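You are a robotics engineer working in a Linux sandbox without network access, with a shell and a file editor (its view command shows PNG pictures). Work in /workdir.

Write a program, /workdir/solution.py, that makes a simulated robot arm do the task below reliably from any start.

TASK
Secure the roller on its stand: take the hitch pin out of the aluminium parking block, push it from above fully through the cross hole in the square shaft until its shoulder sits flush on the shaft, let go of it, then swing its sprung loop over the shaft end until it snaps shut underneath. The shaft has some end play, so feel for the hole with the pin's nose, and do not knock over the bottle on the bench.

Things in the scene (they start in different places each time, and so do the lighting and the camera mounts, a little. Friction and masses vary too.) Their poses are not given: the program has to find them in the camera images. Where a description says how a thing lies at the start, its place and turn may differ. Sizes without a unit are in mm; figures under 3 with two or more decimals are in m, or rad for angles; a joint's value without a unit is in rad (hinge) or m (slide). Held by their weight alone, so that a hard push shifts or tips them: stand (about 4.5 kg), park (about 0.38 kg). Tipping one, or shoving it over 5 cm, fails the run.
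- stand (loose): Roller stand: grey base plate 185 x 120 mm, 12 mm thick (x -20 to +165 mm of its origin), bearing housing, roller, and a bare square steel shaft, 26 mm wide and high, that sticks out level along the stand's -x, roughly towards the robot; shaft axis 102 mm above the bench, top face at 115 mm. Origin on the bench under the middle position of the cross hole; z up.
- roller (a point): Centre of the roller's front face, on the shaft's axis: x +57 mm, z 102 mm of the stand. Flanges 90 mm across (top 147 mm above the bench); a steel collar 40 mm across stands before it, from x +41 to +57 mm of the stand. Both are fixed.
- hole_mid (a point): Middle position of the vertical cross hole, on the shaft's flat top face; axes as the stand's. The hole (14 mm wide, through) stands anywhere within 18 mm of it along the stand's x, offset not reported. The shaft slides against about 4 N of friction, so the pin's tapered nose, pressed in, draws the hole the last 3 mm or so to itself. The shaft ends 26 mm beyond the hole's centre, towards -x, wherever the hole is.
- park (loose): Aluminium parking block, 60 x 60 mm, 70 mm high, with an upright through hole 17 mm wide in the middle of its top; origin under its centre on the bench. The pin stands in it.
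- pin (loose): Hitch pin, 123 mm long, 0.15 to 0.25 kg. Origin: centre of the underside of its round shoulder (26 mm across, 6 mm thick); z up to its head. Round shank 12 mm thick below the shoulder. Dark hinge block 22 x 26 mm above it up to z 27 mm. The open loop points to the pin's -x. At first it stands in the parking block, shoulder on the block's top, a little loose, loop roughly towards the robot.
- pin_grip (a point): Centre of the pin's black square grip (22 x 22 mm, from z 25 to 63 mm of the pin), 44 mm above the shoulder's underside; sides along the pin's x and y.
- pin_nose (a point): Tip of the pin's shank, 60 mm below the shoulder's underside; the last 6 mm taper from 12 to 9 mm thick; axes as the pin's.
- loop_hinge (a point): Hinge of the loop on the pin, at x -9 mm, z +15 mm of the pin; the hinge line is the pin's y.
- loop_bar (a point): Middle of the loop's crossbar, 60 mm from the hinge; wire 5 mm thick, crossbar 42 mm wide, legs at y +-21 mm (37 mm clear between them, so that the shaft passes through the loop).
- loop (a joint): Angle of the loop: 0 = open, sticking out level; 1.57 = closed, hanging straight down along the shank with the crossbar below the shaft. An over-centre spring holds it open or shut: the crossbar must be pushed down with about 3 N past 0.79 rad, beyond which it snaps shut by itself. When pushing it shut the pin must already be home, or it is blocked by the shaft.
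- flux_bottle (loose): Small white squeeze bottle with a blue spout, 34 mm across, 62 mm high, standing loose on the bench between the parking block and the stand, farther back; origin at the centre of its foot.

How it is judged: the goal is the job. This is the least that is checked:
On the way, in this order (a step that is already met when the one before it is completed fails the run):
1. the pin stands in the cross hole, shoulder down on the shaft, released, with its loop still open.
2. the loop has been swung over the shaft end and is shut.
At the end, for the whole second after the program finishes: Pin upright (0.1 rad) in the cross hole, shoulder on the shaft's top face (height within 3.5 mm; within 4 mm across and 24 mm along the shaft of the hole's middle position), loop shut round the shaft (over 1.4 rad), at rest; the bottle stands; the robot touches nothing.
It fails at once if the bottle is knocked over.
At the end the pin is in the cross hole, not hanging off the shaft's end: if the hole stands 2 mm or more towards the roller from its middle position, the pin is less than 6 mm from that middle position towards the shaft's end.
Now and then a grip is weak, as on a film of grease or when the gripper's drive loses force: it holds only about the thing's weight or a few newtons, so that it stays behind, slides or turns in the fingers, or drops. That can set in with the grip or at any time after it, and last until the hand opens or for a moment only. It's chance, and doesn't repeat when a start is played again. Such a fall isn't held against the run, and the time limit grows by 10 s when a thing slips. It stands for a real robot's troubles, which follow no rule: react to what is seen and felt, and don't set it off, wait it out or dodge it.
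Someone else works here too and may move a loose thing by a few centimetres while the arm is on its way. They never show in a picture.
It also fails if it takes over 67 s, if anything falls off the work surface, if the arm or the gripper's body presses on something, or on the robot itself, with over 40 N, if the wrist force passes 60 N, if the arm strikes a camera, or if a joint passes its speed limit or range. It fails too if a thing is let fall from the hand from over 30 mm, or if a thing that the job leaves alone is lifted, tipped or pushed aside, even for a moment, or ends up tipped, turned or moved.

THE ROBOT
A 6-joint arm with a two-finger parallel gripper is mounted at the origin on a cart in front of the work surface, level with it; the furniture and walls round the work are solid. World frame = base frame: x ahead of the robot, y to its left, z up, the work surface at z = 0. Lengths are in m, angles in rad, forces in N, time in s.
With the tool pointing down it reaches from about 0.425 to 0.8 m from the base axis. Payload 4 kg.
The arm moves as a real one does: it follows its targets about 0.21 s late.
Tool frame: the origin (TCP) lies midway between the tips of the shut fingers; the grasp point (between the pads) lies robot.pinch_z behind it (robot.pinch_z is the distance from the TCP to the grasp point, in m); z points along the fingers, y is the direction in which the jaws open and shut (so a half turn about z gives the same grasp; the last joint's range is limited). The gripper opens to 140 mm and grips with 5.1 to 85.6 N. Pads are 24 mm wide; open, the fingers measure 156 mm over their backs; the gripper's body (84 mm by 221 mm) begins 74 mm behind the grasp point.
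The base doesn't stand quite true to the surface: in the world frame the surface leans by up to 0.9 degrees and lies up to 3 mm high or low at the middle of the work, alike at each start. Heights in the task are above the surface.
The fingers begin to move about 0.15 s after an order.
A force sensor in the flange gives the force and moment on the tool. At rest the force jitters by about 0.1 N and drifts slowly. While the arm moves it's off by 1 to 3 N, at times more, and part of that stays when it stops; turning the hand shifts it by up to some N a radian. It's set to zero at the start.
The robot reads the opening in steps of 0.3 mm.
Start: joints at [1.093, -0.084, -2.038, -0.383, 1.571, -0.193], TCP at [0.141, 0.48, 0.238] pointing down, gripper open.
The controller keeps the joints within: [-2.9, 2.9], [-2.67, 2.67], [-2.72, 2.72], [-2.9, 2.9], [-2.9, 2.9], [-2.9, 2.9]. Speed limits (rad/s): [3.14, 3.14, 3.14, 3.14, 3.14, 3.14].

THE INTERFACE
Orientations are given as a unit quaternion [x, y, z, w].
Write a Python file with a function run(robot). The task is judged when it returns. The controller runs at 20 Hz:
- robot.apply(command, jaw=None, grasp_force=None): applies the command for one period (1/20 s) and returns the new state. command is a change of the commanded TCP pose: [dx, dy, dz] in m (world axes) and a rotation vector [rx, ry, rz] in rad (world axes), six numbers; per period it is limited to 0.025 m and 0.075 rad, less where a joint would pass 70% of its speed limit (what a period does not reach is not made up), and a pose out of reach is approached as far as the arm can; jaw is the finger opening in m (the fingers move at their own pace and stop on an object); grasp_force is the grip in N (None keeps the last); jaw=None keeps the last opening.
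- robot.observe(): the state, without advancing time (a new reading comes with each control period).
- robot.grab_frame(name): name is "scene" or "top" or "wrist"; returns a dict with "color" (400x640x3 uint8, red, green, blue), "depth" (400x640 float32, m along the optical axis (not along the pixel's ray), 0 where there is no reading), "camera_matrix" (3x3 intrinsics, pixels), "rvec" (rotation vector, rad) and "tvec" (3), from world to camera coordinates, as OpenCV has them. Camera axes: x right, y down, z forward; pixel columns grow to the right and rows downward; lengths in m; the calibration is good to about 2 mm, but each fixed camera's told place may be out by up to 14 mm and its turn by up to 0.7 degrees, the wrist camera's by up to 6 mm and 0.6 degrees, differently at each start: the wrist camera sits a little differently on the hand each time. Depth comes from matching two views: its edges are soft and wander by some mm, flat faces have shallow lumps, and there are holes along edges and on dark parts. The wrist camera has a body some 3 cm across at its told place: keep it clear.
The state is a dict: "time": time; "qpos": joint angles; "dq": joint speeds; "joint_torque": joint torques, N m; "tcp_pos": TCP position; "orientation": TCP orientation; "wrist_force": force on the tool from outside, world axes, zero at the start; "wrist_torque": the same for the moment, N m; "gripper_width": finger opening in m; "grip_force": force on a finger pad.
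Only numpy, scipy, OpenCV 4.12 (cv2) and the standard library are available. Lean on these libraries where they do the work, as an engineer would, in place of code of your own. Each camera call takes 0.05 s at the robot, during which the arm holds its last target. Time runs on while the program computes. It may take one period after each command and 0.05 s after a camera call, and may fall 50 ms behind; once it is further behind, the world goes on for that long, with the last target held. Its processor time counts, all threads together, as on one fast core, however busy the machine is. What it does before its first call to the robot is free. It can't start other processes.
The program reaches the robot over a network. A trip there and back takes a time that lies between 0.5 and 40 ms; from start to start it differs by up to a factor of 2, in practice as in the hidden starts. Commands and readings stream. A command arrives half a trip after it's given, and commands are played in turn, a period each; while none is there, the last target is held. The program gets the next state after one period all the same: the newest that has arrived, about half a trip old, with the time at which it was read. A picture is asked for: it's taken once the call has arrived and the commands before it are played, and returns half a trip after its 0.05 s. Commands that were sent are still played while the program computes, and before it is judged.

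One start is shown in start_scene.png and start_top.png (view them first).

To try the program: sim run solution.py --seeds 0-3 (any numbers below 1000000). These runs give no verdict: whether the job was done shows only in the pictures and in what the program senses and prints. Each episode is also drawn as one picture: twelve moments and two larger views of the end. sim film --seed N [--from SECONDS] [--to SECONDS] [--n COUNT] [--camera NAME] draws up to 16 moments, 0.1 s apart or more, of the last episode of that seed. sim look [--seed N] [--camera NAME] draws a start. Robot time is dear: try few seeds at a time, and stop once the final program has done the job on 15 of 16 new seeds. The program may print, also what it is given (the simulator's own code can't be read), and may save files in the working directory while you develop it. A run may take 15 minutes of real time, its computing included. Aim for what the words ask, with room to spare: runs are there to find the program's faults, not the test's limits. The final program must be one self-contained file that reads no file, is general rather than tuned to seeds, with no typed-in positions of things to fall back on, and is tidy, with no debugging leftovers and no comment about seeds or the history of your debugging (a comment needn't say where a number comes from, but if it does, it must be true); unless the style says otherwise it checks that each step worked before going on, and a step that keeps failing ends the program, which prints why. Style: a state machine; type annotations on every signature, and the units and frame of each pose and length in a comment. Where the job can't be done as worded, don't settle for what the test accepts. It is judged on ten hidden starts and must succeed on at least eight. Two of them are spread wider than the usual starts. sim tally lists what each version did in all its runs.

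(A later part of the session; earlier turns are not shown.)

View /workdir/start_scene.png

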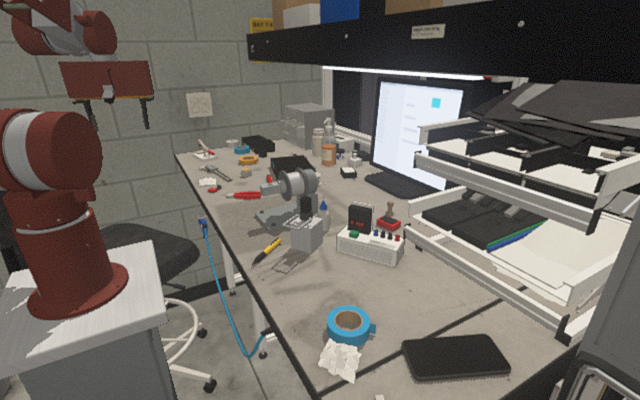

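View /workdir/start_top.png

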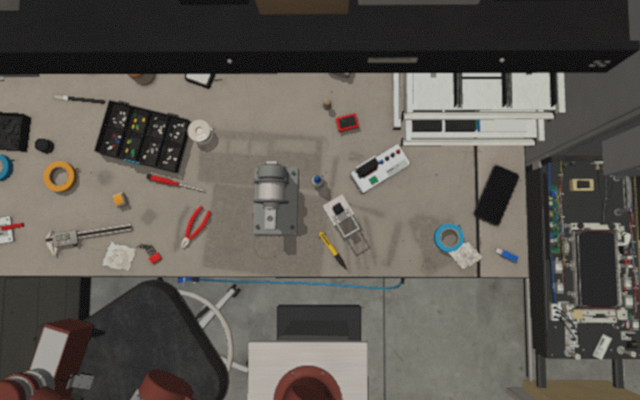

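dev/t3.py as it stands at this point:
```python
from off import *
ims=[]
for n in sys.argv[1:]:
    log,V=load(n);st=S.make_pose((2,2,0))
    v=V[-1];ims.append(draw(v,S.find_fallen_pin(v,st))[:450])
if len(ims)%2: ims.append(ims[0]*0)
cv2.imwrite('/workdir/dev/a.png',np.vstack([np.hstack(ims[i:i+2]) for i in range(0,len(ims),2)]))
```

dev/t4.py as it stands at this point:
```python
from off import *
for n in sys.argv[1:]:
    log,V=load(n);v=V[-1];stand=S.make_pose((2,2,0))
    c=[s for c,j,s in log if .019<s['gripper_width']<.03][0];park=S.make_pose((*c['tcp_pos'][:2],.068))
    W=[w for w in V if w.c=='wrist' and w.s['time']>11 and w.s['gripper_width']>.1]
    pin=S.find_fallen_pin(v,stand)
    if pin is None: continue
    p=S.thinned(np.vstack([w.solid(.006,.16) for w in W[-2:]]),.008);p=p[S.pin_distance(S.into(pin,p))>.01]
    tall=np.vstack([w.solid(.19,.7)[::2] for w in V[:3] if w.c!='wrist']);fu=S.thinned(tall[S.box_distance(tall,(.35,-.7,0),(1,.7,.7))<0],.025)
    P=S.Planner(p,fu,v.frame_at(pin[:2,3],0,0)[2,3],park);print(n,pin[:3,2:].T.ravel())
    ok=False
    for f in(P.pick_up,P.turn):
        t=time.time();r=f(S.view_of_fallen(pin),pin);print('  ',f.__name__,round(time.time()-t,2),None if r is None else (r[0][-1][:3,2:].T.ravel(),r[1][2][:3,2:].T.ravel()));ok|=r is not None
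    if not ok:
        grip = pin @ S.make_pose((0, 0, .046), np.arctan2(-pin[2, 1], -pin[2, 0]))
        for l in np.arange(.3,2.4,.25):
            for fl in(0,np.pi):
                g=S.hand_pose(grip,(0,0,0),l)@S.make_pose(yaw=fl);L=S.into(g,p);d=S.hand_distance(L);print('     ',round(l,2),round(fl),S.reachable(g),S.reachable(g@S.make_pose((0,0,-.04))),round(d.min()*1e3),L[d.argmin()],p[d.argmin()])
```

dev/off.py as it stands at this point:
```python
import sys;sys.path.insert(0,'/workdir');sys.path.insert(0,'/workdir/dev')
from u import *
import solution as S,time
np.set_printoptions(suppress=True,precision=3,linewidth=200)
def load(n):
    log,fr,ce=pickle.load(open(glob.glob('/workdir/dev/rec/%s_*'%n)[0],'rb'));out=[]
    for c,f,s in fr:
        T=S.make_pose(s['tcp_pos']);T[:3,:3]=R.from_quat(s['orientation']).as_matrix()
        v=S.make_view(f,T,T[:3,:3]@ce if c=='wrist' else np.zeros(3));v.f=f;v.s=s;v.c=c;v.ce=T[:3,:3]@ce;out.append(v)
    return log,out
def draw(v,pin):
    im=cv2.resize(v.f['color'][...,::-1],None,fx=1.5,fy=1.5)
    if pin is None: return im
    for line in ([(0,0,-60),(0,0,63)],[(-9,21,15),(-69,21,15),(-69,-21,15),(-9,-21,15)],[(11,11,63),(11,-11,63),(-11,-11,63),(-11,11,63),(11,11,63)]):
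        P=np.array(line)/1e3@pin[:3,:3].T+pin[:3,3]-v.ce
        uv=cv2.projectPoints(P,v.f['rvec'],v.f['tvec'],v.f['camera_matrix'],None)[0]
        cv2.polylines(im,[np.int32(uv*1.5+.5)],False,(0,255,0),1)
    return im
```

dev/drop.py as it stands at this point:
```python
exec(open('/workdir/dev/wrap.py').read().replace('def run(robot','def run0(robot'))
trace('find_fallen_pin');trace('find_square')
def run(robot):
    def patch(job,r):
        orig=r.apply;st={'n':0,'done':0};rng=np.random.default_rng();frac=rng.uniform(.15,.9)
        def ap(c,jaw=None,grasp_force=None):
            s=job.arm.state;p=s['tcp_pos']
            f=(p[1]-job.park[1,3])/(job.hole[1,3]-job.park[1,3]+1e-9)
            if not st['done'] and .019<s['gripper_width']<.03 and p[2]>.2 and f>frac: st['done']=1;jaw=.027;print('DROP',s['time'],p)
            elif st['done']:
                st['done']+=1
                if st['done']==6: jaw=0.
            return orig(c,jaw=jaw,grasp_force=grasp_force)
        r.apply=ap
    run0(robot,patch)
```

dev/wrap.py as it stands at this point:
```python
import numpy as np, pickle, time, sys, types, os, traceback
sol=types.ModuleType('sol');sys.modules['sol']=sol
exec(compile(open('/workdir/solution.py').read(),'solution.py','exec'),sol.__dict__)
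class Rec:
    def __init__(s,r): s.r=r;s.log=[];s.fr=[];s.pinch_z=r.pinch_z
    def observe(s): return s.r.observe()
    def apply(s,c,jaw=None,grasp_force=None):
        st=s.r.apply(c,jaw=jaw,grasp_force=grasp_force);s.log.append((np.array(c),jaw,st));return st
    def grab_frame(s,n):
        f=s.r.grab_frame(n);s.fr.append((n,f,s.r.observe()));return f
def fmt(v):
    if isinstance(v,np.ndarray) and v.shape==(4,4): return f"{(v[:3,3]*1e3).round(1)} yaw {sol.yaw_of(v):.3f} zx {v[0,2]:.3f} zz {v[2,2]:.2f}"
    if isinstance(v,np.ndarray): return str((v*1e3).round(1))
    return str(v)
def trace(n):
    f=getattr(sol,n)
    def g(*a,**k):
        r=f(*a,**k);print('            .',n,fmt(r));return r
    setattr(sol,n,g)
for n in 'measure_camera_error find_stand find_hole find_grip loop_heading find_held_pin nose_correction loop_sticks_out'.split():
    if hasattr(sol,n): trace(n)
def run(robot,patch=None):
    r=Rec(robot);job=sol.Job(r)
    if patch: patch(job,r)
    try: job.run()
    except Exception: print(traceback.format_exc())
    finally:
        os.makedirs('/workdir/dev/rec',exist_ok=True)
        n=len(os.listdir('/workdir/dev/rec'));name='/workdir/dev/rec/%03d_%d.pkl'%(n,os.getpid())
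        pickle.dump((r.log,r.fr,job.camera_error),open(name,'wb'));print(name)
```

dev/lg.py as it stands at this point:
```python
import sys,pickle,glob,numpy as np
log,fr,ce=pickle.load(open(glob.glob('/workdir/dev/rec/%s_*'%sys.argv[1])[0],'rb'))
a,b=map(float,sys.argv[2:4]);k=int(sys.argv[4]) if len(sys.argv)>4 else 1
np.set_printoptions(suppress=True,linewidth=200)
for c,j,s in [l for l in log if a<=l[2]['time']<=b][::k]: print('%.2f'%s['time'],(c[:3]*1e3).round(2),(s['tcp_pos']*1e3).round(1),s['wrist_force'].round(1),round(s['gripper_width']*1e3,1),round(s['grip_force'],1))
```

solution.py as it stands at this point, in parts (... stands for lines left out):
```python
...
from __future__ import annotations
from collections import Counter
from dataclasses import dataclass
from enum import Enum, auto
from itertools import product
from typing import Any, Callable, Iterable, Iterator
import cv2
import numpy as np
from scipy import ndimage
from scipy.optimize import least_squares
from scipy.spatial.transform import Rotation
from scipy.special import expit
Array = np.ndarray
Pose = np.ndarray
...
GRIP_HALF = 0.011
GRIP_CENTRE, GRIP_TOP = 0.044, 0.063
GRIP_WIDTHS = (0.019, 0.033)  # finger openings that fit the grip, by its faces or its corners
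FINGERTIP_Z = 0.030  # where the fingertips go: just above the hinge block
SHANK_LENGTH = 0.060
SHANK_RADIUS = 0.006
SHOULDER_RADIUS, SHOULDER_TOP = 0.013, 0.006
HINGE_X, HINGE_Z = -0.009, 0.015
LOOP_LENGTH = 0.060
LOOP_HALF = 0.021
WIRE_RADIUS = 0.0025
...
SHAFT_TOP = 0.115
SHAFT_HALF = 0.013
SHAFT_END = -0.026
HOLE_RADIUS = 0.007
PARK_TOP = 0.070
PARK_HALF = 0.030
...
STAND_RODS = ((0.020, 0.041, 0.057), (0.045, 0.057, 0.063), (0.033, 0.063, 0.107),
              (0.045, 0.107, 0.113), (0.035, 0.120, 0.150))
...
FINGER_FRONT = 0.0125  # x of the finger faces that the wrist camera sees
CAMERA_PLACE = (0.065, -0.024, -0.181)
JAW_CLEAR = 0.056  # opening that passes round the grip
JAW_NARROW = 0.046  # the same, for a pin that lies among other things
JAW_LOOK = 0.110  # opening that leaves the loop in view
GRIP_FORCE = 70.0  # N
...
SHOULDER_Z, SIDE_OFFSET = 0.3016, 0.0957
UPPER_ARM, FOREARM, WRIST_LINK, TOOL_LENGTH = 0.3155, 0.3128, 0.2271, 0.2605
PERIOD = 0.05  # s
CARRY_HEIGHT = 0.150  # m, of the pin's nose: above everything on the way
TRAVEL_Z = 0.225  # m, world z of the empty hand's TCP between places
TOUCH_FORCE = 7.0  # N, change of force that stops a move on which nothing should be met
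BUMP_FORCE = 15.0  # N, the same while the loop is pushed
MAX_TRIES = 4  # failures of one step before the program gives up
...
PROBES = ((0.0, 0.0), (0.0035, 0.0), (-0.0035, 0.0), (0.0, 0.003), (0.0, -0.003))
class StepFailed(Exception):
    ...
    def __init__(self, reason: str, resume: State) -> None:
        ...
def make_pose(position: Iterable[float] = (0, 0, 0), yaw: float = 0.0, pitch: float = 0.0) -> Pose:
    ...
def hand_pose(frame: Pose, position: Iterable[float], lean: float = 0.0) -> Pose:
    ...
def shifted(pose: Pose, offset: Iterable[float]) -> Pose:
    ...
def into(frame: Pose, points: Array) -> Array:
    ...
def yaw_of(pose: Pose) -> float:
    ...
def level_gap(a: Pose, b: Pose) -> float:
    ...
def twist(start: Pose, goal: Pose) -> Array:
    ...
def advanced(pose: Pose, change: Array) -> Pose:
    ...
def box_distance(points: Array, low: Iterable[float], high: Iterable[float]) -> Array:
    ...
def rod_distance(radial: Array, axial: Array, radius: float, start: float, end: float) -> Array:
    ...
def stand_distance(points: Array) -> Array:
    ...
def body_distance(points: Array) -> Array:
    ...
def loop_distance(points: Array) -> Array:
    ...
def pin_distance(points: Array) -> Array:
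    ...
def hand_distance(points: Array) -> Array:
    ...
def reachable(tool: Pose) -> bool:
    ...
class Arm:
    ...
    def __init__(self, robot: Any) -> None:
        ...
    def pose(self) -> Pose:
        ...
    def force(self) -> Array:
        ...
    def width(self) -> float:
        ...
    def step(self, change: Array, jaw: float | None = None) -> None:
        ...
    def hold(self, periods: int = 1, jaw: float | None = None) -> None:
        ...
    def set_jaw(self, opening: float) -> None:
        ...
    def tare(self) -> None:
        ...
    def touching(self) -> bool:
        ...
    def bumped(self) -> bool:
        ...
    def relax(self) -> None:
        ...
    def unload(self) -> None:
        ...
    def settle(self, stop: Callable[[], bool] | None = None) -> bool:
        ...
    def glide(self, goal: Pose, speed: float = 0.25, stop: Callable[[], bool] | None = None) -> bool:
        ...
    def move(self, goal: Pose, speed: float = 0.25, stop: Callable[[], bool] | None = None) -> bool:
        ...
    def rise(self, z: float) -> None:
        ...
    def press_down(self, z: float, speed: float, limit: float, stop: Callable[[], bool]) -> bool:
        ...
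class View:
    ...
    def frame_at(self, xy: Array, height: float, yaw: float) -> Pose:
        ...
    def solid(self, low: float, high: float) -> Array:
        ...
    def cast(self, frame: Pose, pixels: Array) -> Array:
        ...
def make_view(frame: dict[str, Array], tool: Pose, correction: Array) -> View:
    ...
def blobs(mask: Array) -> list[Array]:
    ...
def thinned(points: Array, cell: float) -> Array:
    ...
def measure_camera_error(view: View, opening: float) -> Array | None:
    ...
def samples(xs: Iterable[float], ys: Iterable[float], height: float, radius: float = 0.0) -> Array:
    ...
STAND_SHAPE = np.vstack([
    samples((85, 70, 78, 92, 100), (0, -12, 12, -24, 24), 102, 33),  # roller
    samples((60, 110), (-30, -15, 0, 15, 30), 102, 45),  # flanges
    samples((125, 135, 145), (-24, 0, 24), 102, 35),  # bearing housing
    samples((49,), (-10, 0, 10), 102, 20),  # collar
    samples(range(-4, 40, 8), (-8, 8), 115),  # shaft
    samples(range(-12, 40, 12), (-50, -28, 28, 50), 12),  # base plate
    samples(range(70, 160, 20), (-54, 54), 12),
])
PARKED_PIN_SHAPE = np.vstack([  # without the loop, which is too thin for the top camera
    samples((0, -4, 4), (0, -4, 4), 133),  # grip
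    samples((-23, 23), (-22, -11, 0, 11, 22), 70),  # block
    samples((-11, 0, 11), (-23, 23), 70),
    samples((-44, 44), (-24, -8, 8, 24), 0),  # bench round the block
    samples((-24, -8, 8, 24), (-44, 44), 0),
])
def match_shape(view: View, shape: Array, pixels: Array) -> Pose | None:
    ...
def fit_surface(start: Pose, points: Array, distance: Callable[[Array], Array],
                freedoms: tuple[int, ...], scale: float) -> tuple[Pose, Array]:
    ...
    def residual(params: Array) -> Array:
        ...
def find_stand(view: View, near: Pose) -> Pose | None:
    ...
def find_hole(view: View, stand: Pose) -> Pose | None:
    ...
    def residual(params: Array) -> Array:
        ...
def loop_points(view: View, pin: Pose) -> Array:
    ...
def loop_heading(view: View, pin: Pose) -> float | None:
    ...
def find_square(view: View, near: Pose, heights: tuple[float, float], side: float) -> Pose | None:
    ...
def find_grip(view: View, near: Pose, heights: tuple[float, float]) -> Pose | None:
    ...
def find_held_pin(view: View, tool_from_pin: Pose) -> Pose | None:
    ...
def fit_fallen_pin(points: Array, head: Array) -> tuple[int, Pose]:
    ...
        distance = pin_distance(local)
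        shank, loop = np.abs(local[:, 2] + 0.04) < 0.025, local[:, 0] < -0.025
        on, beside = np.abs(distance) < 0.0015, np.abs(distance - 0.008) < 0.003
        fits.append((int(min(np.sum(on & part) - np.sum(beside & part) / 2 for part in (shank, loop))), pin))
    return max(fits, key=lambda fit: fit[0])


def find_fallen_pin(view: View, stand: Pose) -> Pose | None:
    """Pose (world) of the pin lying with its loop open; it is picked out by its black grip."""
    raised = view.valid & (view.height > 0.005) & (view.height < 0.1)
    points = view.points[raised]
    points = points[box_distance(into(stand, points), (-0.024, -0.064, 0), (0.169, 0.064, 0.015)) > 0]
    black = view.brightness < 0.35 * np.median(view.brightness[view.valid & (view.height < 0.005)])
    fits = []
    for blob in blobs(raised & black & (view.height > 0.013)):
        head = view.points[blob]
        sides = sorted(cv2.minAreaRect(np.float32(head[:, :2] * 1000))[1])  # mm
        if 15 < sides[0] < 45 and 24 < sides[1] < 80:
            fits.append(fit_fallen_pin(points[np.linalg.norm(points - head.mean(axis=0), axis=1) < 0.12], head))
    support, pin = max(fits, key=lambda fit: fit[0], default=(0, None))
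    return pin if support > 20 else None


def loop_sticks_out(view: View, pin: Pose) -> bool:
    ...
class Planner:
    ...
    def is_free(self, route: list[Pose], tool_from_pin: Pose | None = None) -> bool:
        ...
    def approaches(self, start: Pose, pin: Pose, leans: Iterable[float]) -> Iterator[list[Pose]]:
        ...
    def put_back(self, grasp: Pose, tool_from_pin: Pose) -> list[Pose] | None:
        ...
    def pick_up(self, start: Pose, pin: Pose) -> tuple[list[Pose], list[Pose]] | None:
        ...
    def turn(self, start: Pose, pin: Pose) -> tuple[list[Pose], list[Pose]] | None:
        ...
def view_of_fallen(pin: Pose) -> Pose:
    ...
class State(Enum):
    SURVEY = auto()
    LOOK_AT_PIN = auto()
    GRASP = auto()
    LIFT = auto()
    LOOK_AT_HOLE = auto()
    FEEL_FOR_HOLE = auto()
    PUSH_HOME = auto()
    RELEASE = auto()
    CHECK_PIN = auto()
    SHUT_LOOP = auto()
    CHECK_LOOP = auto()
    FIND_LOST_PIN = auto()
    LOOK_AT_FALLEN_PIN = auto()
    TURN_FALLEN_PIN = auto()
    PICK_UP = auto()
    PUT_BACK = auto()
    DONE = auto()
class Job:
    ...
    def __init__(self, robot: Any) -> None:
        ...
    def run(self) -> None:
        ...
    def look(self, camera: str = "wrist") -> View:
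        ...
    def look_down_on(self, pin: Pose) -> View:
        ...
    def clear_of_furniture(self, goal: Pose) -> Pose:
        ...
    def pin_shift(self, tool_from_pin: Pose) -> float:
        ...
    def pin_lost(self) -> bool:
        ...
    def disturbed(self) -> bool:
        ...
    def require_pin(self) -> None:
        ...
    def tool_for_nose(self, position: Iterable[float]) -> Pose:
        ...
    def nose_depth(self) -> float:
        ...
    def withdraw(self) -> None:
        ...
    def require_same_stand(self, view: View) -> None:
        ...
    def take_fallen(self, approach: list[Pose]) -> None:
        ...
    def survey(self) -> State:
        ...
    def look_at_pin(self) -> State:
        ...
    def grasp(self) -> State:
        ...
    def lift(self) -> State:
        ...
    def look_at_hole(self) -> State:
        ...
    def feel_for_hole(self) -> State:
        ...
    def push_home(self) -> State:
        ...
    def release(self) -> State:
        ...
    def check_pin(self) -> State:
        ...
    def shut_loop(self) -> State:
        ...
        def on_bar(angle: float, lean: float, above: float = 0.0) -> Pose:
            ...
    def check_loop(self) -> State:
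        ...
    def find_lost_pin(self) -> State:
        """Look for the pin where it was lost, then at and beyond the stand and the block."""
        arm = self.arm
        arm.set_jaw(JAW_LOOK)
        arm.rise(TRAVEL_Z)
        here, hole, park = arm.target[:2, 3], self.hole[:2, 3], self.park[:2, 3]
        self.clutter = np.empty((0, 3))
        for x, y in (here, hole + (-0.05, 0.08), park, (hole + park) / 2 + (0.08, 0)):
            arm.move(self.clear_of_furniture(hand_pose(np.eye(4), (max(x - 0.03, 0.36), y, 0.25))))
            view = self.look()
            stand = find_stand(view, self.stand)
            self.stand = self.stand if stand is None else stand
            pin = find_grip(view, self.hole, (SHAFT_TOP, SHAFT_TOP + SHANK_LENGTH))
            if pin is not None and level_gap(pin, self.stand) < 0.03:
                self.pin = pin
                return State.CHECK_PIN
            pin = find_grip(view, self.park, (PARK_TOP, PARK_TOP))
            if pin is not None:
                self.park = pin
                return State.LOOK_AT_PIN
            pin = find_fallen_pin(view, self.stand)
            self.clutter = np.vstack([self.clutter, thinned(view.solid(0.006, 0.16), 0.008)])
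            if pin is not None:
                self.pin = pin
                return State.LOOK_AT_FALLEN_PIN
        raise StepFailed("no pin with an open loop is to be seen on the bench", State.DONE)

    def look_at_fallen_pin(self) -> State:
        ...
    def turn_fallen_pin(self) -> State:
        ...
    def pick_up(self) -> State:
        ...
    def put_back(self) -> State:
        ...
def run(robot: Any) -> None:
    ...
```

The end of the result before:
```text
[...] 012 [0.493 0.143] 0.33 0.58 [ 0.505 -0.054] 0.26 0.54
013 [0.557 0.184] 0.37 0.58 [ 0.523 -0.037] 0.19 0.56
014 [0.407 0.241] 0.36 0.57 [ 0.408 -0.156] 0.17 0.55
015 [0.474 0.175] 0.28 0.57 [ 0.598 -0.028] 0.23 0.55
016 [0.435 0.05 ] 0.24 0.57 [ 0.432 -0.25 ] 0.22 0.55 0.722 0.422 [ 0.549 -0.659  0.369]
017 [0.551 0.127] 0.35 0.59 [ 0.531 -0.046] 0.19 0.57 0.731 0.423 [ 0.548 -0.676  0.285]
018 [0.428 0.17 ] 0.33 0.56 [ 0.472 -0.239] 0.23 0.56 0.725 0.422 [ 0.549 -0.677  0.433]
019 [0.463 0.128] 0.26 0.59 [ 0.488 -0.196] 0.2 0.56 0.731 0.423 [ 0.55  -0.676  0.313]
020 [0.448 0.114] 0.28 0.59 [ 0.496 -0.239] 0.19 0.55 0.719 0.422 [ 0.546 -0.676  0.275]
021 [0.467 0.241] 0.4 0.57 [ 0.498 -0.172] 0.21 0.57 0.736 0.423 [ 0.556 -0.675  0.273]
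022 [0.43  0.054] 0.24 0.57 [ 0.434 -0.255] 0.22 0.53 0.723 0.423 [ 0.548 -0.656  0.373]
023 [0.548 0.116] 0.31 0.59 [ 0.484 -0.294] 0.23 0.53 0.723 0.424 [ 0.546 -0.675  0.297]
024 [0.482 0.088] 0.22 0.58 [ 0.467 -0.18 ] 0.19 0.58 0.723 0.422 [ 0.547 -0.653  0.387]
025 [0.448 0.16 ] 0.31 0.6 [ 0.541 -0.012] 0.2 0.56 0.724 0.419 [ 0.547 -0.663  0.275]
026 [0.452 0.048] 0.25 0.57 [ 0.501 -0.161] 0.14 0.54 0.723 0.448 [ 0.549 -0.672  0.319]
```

```bash
cd /workdir; mk(){ cat > dev/$1.py <<E
exec(open('/workdir/dev/wrap.py').read().replace('def run(robot','def run0(robot'))
trace('find_fallen_pin')
def run(robot):
    def patch(job,r):
        orig=r.apply;st={'done':0}
        def ap(c,jaw=None,grasp_force=None):
            s=job.arm.state;p=s['tcp_pos']
            f=(p[1]-job.park[1,3])/(job.hole[1,3]-job.park[1,3]+1e-9)
            if not st['done'] and .019<s['gripper_width']<.03 and ($2): st['done']=1;jaw=$3;print('DROP',s['time'],p)
            elif st['done']:
                st['done']+=1
                if st['done']==$4: jaw=0.
            return orig(c,jaw=jaw,grasp_force=grasp_force)
        r.apply=ap
        $5
    run0(robot,patch)
E
}
mk d_lift "p[2]>.135" .027 6 pass
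mk d_hole "f>.9 and p[2]<.18" .027 6 pass
mk d_slide "f>.3 and p[2]>.2" .0235 2 pass
mk d_turn "f>.02 and p[2]>.2" .027 6 "o=sol.Planner.pick_up;n=[0];sol.Planner.pick_up=lambda *a:(n.__setitem__(0,n[0]+1),o(*a) if n[0]>1 else None)[1]"
(sim run dev/d_lift.py --seeds 25; sim run dev/d_hole.py --seeds 26; sim run dev/d_slide.py --seeds 27; sim run dev/d_turn.py --seeds 23 )> dev/out.txt; grep -v '^ *\. \(find_grip\|measure\|hang\|find_square\|find_stand\|loop_h\)' dev/out.txt
```

```text
seed 25: ran (65.55 s, 2.1 s of it while the program computed)
  peaks (forces smoothed over 0.04 s; joint_speed as a share of its limit): {'wrist_N': 10.89, 'joint_speed': 0.43}
  printed:
      0.0 s  SURVEY
      0.5 s  LOOK_AT_PIN
      6.5 s  GRASP
                . find_held_pin [ 0.4  0.  30.2] yaw 0.000 zx -0.022 zz -1.00
     10.1 s  LIFT
                . find_held_pin [ 0.2  0.  30.1] yaw 0.000 zx -0.017 zz -1.00
    DROP 11.7167 [ 0.48822632 -0.2164208   0.13723872]
             LIFT failed: the pin has slipped out of the fingers
     12.3 s  FIND_LOST_PIN
     15.1 s  LOOK_AT_PIN
     16.8 s  GRASP
                . find_held_pin [ 0.7 -0.  30.4] yaw -0.000 zx -0.026 zz -1.00
     20.4 s  LIFT
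                . find_held_pin [ 0.5 -0.  30.3] yaw -0.000 zx -0.021 zz -1.00
     22.5 s  LOOK_AT_HOLE
                . find_held_pin [ 0.6 -0.  29.9] yaw -0.000 zx -0.019 zz -1.00
                . find_hole [405.3   2.7 113.2] yaw -0.086 zx 0.000 zz 1.00
     24.1 s  FEEL_FOR_HOLE
                . find_held_pin [ 0.5 -0.  29.9] yaw -0.000 zx -0.022 zz -1.00
     28.0 s  PUSH_HOME
                . find_held_pin [ 0.7 -0.  30.1] yaw -0.000 zx -0.025 zz -1.00
     32.0 s  RELEASE
     32.8 s  CHECK_PIN
     34.3 s  SHUT_LOOP
     39.6 s  CHECK_LOOP
             CHECK_LOOP failed: the loop has sprung open again
     41.6 s  CHECK_PIN
     42.1 s  SHUT_LOOP
     47.4 s  CHECK_LOOP
             CHECK_LOOP failed: the loop has sprung open again
     49.4 s  CHECK_PIN
     49.9 s  SHUT_LOOP
     55.4 s  CHECK_LOOP
             CHECK_LOOP failed: the pin is no longer home
     57.3 s  CHECK_PIN
             CHECK_PIN failed: no pin with an open loop stands in the shaft
     57.8 s  FIND_LOST_PIN
                . find_fallen_pin None
                . find_fallen_pin None
                . find_fallen_pin None
                . find_fallen_pin None
             FIND_LOST_PIN failed: no pin with an open loop is to be seen on the bench
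    Giving up in FIND_LOST_PIN: no pin with an open loop is to be seen on the bench
    /workdir/dev/rec/027_2215.pkl
seed 25 drawn, picture: /workdir/pics/film_31_25.png
1 run
seed 26: ran (29.72 s, 1.05 s of it while the program computed)
  peaks (forces smoothed over 0.04 s; joint_speed as a share of its limit): {'wrist_N': 22.44, 'joint_speed': 0.44}
  printed:
      0.0 s  SURVEY
      0.5 s  LOOK_AT_PIN
      4.5 s  GRASP
                . find_held_pin [-0.5  0.  30. ] yaw -0.000 zx -0.006 zz -1.00
      8.2 s  LIFT
                . find_held_pin [-0.4  0.  29.9] yaw -0.000 zx -0.010 zz -1.00
     10.4 s  LOOK_AT_HOLE
                . find_held_pin [-0.6 -0.  29.8] yaw -0.000 zx -0.004 zz -1.00
                . find_hole [541.5  46.6 112.9] yaw 0.144 zx 0.000 zz 1.00
     11.9 s  FEEL_FOR_HOLE
                . find_held_pin [-0.4 -0.  29.7] yaw -0.000 zx -0.008 zz -1.00
     16.1 s  PUSH_HOME
    DROP 16.95 [0.54195353 0.04668468 0.17950135]
                . find_held_pin [ 0.5  0.  55. ] yaw -0.000 zx -0.014 zz -1.00
     19.5 s  RELEASE
     20.3 s  CHECK_PIN
     21.6 s  SHUT_LOOP
     26.9 s  CHECK_LOOP
                . loop_sticks_out False
    Done: the pin is home and its loop is shut.
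    /workdir/dev/rec/028_2235.pkl
seed 26 drawn, picture: /workdir/pics/film_32_26.png
1 run
seed 27: ran (32.52 s, 1.38 s of it while the program computed)
  peaks (forces smoothed over 0.04 s; joint_speed as a share of its limit): {'wrist_N': 9.19, 'joint_speed': 0.45}; upsets: ['stand was moved 32 mm at 12.1 s']
  printed:
      0.0 s  SURVEY
      0.5 s  LOOK_AT_PIN
      4.8 s  GRASP
                . find_held_pin [-0.  -0.  30.1] yaw -0.000 zx -0.019 zz -1.00
      8.3 s  LIFT
                . find_held_pin [-0.   0.  30.2] yaw -0.000 zx -0.018 zz -1.00
     10.9 s  LOOK_AT_HOLE
    DROP 11.7167 [ 0.47403916 -0.1405165   0.24156717]
                . find_held_pin [-0.6  0.  51.8] yaw -0.000 zx -0.008 zz -1.00
                . find_hole [517.7 158.4 111.3] yaw -0.126 zx 0.000 zz 1.00
                . find_held_pin [-0.4  0.  51.8] yaw -0.000 zx -0.008 zz -1.00
                . find_hole [517.  159.1 111.6] yaw -0.118 zx 0.000 zz 1.00
     14.4 s  FEEL_FOR_HOLE
                . find_held_pin [-0.4  0.  51.7] yaw -0.000 zx -0.012 zz -1.00
     18.3 s  PUSH_HOME
                . find_held_pin [ 0.   0.  51.9] yaw 0.000 zx -0.014 zz -1.00
     21.7 s  RELEASE
     22.7 s  CHECK_PIN
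     24.0 s  SHUT_LOOP
     29.6 s  CHECK_LOOP
                . loop_sticks_out False
    Done: the pin is home and its loop is shut.
    /workdir/dev/rec/029_2255.pkl
seed 27 drawn, picture: /workdir/pics/film_33_27.png
1 run
seed 23: ran (18.62 s, 1.84 s of it while the program computed)
  peaks (forces smoothed over 0.04 s; joint_speed as a share of its limit): {'wrist_N': 5.02, 'joint_speed': 0.45}; upsets: ['stand was moved 27 mm at 15.9 s']
  printed:
      0.0 s  SURVEY
      0.5 s  LOOK_AT_PIN
      4.9 s  GRASP
                . find_held_pin [-0.  -0.  30.1] yaw -0.000 zx -0.008 zz -1.00
      8.6 s  LIFT
                . find_held_pin [-0.2  0.  30. ] yaw -0.000 zx -0.005 zz -1.00
     11.3 s  LOOK_AT_HOLE
    DROP 11.6083 [ 0.48516511 -0.26926095  0.24109525]
             LOOK_AT_HOLE failed: the pin has slipped out of the fingers
     12.4 s  FIND_LOST_PIN
                . find_fallen_pin [523.6 -66.7  11.1] yaw -2.130 zx 0.963 zz -0.03
     14.3 s  LOOK_AT_FALLEN_PIN
                . find_fallen_pin [523.  -66.4  11.5] yaw -2.509 zx 0.966 zz -0.03
             LOOK_AT_FALLEN_PIN failed: the hand has no room to take the fallen pin
    Giving up in LOOK_AT_FALLEN_PIN: the hand has no room to take the fallen pin
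    /workdir/dev/rec/030_2273.pkl
seed 23 drawn, picture: /workdir/pics/film_34_23.png
1 run
```

```bash
cd /workdir; grep -A75 'seed 25: ran' dev/out.txt | grep 'grip\|stand\|CHECK\|loop' | tail -24; sed -i "s/round(s\['grip_force'\],1))/round(s['grip_force'],1),s['qpos'][1:4].round(2))/" dev/lg.py; python3 dev/lg.py 027 34.3 39.6 3; python3 dev/lg.py 027 52 55 3; python3 dev/t3.py 030;python3 dev/t4.py 030
```

View /workdir/pics/film_31_25.png

```text
             CHECK_LOOP failed: the loop has sprung open again
     41.6 s  CHECK_PIN
                . find_stand [ 4.219e+02  4.000e-01 -5.000e-01] yaw -0.089 zx 0.000 zz 1.00
                . find_grip [405.1   3.  112.9] yaw -0.066 zx 0.000 zz 1.00
                . loop_heading -0.04999999999999849
     47.4 s  CHECK_LOOP
                . find_grip [404.6   3.2 112.7] yaw -0.116 zx 0.000 zz 1.00
                . loop_heading -0.2899999999999987
             CHECK_LOOP failed: the loop has sprung open again
     49.4 s  CHECK_PIN
                . find_stand [421.7  -0.   -0.5] yaw -0.085 zx 0.000 zz 1.00
                . find_grip [404.5   3.1 112.8] yaw -0.116 zx 0.000 zz 1.00
                . loop_heading -0.2999999999999987
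     55.4 s  CHECK_LOOP
                . find_grip None
             CHECK_LOOP failed: the pin is no longer home
     57.3 s  CHECK_PIN
                . find_stand [ 4.219e+02 -4.000e-01 -5.000e-01] yaw -0.082 zx 0.000 zz 1.00
                . find_grip None
             CHECK_PIN failed: no pin with an open loop stands in the shaft
                . find_stand [ 4.216e+02  3.000e-01 -8.000e-01] yaw -0.083 zx 0.000 zz 1.00
                . find_grip None
                . find_grip None
                . find_stand [421.7   1.3  -1.6] yaw -0.093 zx 0.000 zz 1.00
34.48 [0. 0. 0.] [381.5   3.6 220.4] [0.  0.4 0.3] 109.9 0.0 [-0.52 -2.39 -0.31]
34.62 [-5.87  0.52 -2.34] [381.2   3.6 220.4] [0.5 0.6 0.3] 108.5 0.0 [-0.52 -2.4  -0.31]
34.77 [-7.75  0.69 -3.1 ] [373.7   4.1 217.4] [0.7 0.7 0.6] 80.5 0.0 [-0.55 -2.42 -0.3 ]
34.92 [-3.98  0.35 -1.59] [356.1   5.8 210.8] [ 0.3  0.4 -0.2] 47.2 0.0 [-0.62 -2.47 -0.28]
35.08 [-0.   -0.   -3.83] [338.8   7.5 204.2] [-0.8  0.4  0.1] 13.8 0.0 [-0.71 -2.53 -0.25]
35.23 [-0.   -0.   -7.89] [332.2   8.  198.1] [-0.4  0.5  0.8] 0.7 0.0 [-0.74 -2.56 -0.25]
35.38 [-0.   -0.   -7.08] [330.6   8.  182.5] [-0.2  1.   1.4] 0.3 0.0 [-0.72 -2.6  -0.31]
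35.52 [-0.  -0.  -1.4] [329.9   8.1 160.9] [ 0.   0.3 -0.2] 0.3 0.0 [-0.68 -2.66 -0.41]
35.67 [0. 0. 0.] [328.5   8.3 145.2] [ 0.1  0.1 -0.1] 0.3 0.0 [-0.63 -2.7  -0.49]
35.83 [0. 0. 0.] [329.1   8.2 141.3] [0.2 0.8 0.2] 0.3 0.0 [-0.62 -2.71 -0.52]
35.98 [0. 0. 0.] [329.4   8.1 140.5] [0.  0.4 0.2] 0.3 0.0 [-0.61 -2.72 -0.53]
36.12 [0. 0. 0.] [329.3   8.1 140.1] [0.2 0.4 0.2] 0.3 0.0 [-0.61 -2.72 -0.53]
36.27 [0. 0. 0.] [329.2   8.1 139.8] [0.  0.5 0.1] 0.3 0.0 [-0.61 -2.72 -0.54]
36.42 [-0.19  0.01 -1.79] [329.5   8.1 139.7] [-0.3  0.6  0.2] 0.3 0.0 [-0.61 -2.72 -0.54]
36.58 [-0.03  0.   -1.8 ] [330.1   8.  137.3] [-0.4  0.6  0.5] 0.3 0.0 [-0.59 -2.72 -0.55]
36.73 [ 0.14  0.12 -1.79] [331.8   8.2 134.4] [-0.2  0.6  0.5] 0.3 0.0 [-0.57 -2.72 -0.58]
36.88 [ 0.3   0.11 -1.78] [333.8   8.5 131.1] [-0.8  0.4  1.8] 0.3 0.5 [-0.54 -2.72 -0.61]
37.02 [ 0.46  0.09 -1.74] [336.2   8.8 127.4] [-2.8  0.1  2.8] 0.3 1.1 [-0.5  -2.72 -0.64]
37.17 [ 0.62  0.07 -1.69] [338.7   9.2 123.4] [-2.2  1.   2.7] 0.3 1.1 [-0.47 -2.72 -0.67]
37.33 [ 0.76 -0.07 -1.63] [341.4   9.4 119.1] [-2.2  0.4  2.8] 0.3 1.1 [-0.43 -2.72 -0.71]
37.48 [ 0.9  -0.08 -1.56] [344.3   9.5 114.8] [-2.5  0.5  2.5] 0.3 1.0 [-0.39 -2.72 -0.75]
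37.62 [ 1.03 -0.09 -1.47] [347.2   9.3 110.4] [-1.9  1.2  2.1] 0.3 1.0 [-0.35 -2.72 -0.79]
37.77 [ 1.16 -0.1  -1.37] [349.8   9.2 105.5] [-2.1  0.4  2.2] 0.3 0.9 [-0.31 -2.72 -0.83]
37.92 [ 1.28 -0.11 -1.26] [352.    9.1 100.4] [0.2 0.1 3.2] 0.3 1.3 [-0.27 -2.72 -0.87]
38.08 [ 1.39 -0.12 -1.14] [354.9   9.   95.9] [0.2 0.1 2.1] 0.3 1.1 [-0.22 -2.72 -0.91]
38.23 [0. 0. 0.] [358.6   8.7  92. ] [-0.8  0.5  0.8] 0.3 0.4 [-0.18 -2.71 -0.94]
38.38 [0. 0. 0.] [361.5   8.4  90.3] [-0.4  0.3  0.6] 0.3 0.3 [-0.16 -2.7  -0.96]
38.52 [0. 0. 0.] [362.7   8.2  90.4] [-0.7  0.3  1.1] 0.3 0.2 [-0.15 -2.7  -0.96]
38.67 [-2.42  0.17  3.44] [363.    8.1  90.4] [-0.7  0.3  0.8] 0.3 0.3 [-0.15 -2.7  -0.97]
38.83 [-3.93  0.27  5.58] [360.7   8.4  93.2] [-0.3  0.5  0.6] 0.3 0.3 [-0.18 -2.7  -0.94]
38.98 [-0.92  0.06  1.3 ] [353.2   9.1 105. ] [-0.4  0.1  1.2] 0.3 0.6 [-0.29 -2.71 -0.84]
39.12 [-0.23 -0.09  7.21] [347.8   9.4 118.4] [3.  0.3 3. ] 0.3 2.2 [-0.39 -2.71 -0.74]
39.27 [-0.34 -0.13 10.86] [342.1   9.9 127.9] [-0.1  0.5 -1.5] 0.3 0.1 [-0.47 -2.7  -0.65]
39.42 [-0.28 -0.11  9.04] [341.    9.7 150.7] [0.5 0.1 0.1] 0.3 0.0 [-0.56 -2.65 -0.5 ]
39.58 [-0.05 -0.02  1.73] [341.1   9.1 179.9] [0.8 0.6 0. ] 0.3 0.0 [-0.64 -2.58 -0.35]
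52.04 [-0.12  0.05 -1.79] [335.2  34.  140.1] [0.2 0.4 0.3] 0.3 0.0 [-0.56 -2.7  -0.57]
52.19 [-0.72 -1.77 -1.8 ] [334.8  34.1 135.9] [-0.1  0.7  0.3] 0.3 0.0 [-0.55 -2.71 -0.59]
52.34 [-0.44 -1.86 -1.79] [334.8  33.4 131.4] [-0.4  0.7  0.7] 0.3 0.1 [-0.53 -2.72 -0.62]
52.49 [-0.14 -1.91 -1.77] [336.   29.9 128.4] [-1.4  1.8  2.3] 0.3 1.1 [-0.51 -2.72 -0.64]
52.64 [ 0.17 -1.91 -1.73] [337.8  24.8 125.5] [-2.2  1.3  3. ] 0.3 1.1 [-0.48 -2.72 -0.66]
52.79 [ 0.47 -1.87 -1.67] [339.9  19.2 122. ] [-2.   1.7  2.4] 0.3 1.1 [-0.45 -2.72 -0.69]
52.94 [ 0.8  -0.07 -1.61] [342.2  13.8 118.1] [-1.8  1.1  2.3] 0.3 1.1 [-0.42 -2.72 -0.72]
53.09 [ 0.95 -0.08 -1.53] [345.   10.9 114. ] [-1.7  1.2  2.3] 0.3 1.0 [-0.38 -2.72 -0.76]
53.24 [ 1.08 -0.09 -1.44] [347.9   9.9 109.5] [-2.3  1.5  2.5] 0.3 1.0 [-0.34 -2.72 -0.8 ]
53.39 [ 1.2  -0.1  -1.34] [350.4   9.2 104.6] [-1.4  1.5  1.9] 0.3 0.9 [-0.3  -2.72 -0.84]
53.54 [ 1.32 -0.11 -1.22] [352.8   9.   99.7] [-1.1  0.3  2.6] 0.3 1.0 [-0.26 -2.72 -0.88]
53.69 [ 1.42 -0.12 -1.1 ] [356.2   8.8  95.5] [-1.4  0.7  1.3] 0.3 0.6 [-0.21 -2.71 -0.92]
53.84 [ 1.51 -0.13 -0.96] [361.    8.3  92.6] [-0.1  0.6  0.1] 0.3 0.0 [-0.17 -2.71 -0.95]
53.99 [0. 0. 0.] [364.9   8.   89.5] [0.  0.3 0.2] 0.3 0.0 [-0.14 -2.7  -0.98]
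54.14 [0. 0. 0.] [366.6   7.8  88.4] [-4.2  0.9  4.6] 0.3 2.0 [-0.12 -2.69 -0.99]
54.29 [0. 0. 0.] [367.3   7.8  88.4] [-4.   1.   4.8] 0.3 2.1 [-0.12 -2.69 -0.99]
54.44 [-2.3   0.76  3.07] [367.4   7.8  88.3] [-2.   0.6  2.2] 0.3 1.0 [-0.12 -2.69 -0.99]
54.59 [-4.16  1.38  5.54] [365.    8.4  90.5] [0.1 0.8 0.1] 0.3 0.0 [-0.14 -2.69 -0.97]
54.74 [-2.3   0.76  3.07] [357.2  11.2 101.6] [0.2 0.2 0.2] 0.3 0.0 [-0.24 -2.7  -0.87]
54.89 [0.15 1.02 4.77] [349.5  13.9 115.6] [ 5.4 -1.  -3.6] 0.3 3.1 [-0.36 -2.71 -0.77]
030 [ 0.966  0.258 -0.03   0.523 -0.066  0.012]
   pick_up 0.14 None
   turn 0.15 None
      0.3 0 False False -39 [-0.003 -0.066 -0.131] [0.671 0.041 0.048]
      0.3 3 False False -39 [ 0.003  0.066 -0.131] [0.671 0.041 0.048]
      0.55 0 False False -36 [ 0.002 -0.075 -0.127] [0.656 0.046 0.072]
      0.55 3 False False -36 [-0.002  0.075 -0.127] [0.656 0.046 0.072]
      0.8 0 True True -34 [-0.002 -0.077 -0.129] [0.635 0.044 0.102]
      0.8 3 False False -34 [ 0.002  0.077 -0.129] [0.635 0.044 0.102]
      1.05 0 True True -24 [ 0.012 -0.016 -0.109] [ 0.628 -0.022  0.097]
      1.05 3 False False -24 [-0.012  0.016 -0.109] [ 0.628 -0.022  0.097]
      1.3 0 True True -24 [-0.018  0.086 -0.11 ] [ 0.604 -0.134  0.12 ]
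      1.3 3 True True -24 [ 0.018 -0.086 -0.11 ] [ 0.604 -0.134  0.12 ]
      1.55 0 True True -25 [ 0.009  0.086 -0.111] [ 0.604 -0.134  0.12 ]
      1.55 3 True True -25 [-0.009 -0.086 -0.111] [ 0.604 -0.134  0.12 ]
      1.8 0 True True -16 [ 0.021  0.095 -0.101] [ 0.592 -0.146  0.114]
      1.8 3 True True -16 [-0.021 -0.095 -0.101] [ 0.592 -0.146  0.114]
      2.05 0 True True -4 [ 0.038  0.088 -0.094] [ 0.584 -0.141  0.112]
      2.05 3 True True -4 [-0.038 -0.088 -0.094] [ 0.584 -0.141  0.112]
      2.3 0 False False 16 [ 0.054  0.091 -0.074] [ 0.585 -0.144  0.101]
      2.3 3 False False 16 [-0.054 -0.091 -0.074] [ 0.585 -0.144  0.101]
```

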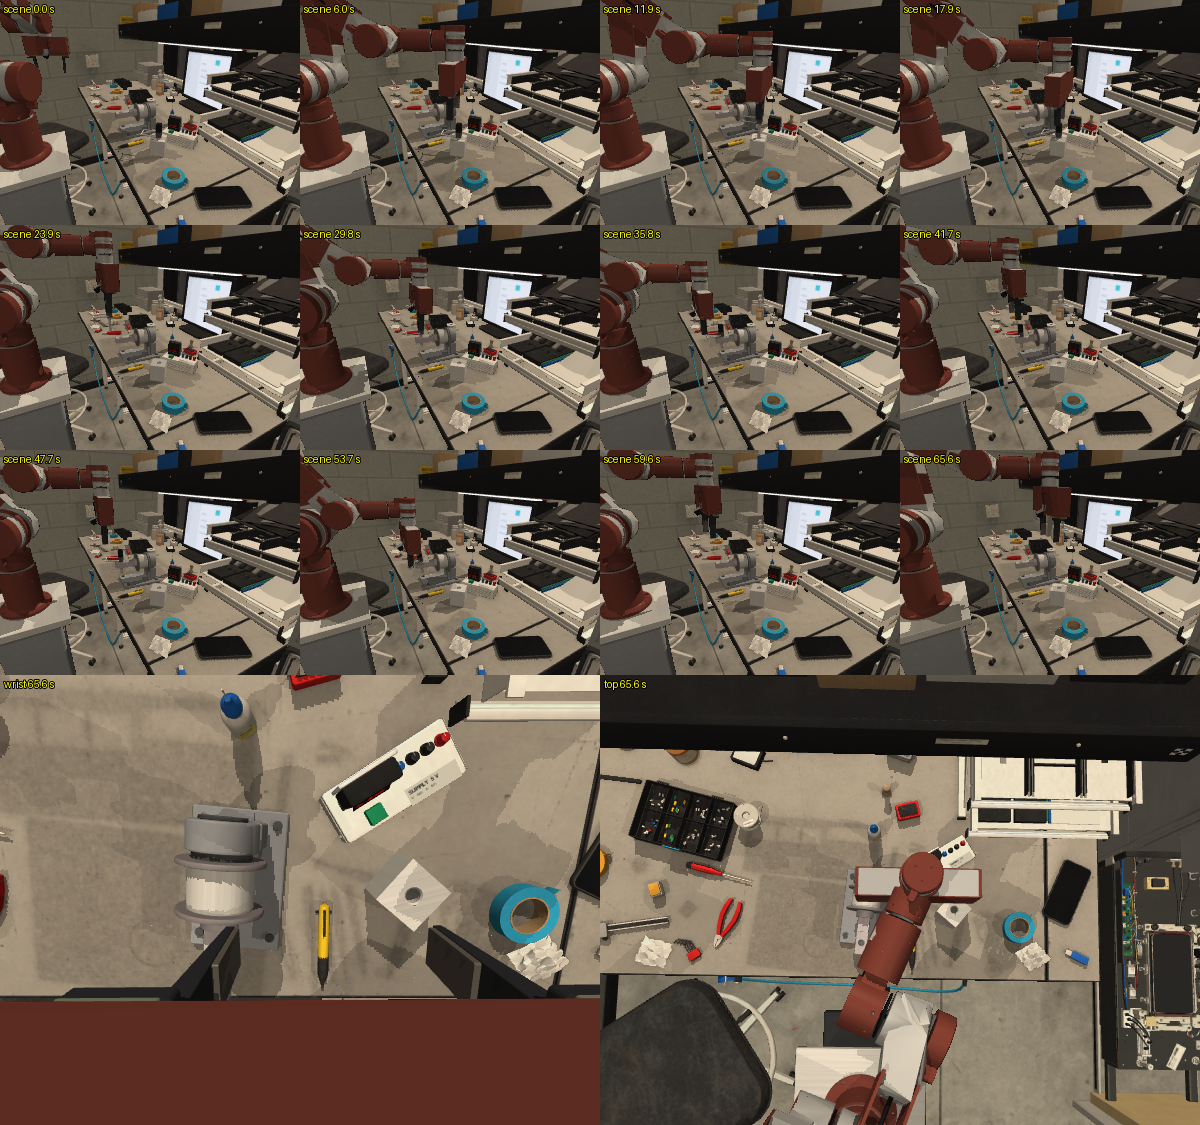

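```bash
cd /workdir; cat > dev/t8.py <<'E'
from off import *
def on_bar(pin,a,lean,roll):
    b=.008-.02*max(lean,0)
    return S.hand_pose(pin@S.advanced(np.eye(4),np.r_[-.009-.06*np.cos(a)-b,0,.0175-.06*np.sin(a),roll,0,0]),(0,0,0),lean)
for yaw in(-.4,0,.4):
  for lean in(.05,0,-.06,-.12):
    print(yaw,lean,[next((round(float(r),3) for r in np.arange(.33,.5,.003) if all(S.reachable(on_bar(S.make_pose((r,0,.113),yaw),a,lean,roll)) for a in np.linspace(0,.94,5))),None) for roll in(-.45,-.3,-.15,0,.15,.3,.45)])
E
python3 dev/t8.py
```

```text
-0.4 0.05 [0.366, 0.399, 0.426, 0.45, 0.468, 0.483, 0.495]
-0.4 0 [0.348, 0.384, 0.411, 0.435, 0.453, 0.468, 0.48]
-0.4 -0.06 [0.33, 0.363, 0.39, 0.414, 0.432, 0.447, 0.456]
-0.4 -0.12 [0.33, 0.348, 0.372, 0.393, 0.408, 0.42, 0.429]
0 0.05 [0.447, 0.456, 0.459, 0.459, 0.453, 0.438, 0.417]
0 0 [0.432, 0.438, 0.444, 0.441, 0.435, 0.42, 0.402]
0 -0.06 [0.411, 0.417, 0.42, 0.42, 0.411, 0.399, 0.381]
0 -0.12 [0.387, 0.396, 0.399, 0.396, 0.393, 0.381, 0.363]
0.4 0.05 [0.495, 0.486, 0.471, 0.45, 0.417, 0.381, 0.342]
0.4 0 [0.486, 0.477, 0.459, 0.435, 0.402, 0.372, 0.333]
0.4 -0.06 [0.471, 0.459, 0.441, 0.417, 0.387, 0.357, 0.33]
0.4 -0.12 [0.456, 0.441, 0.423, 0.396, 0.372, 0.342, 0.33]
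```

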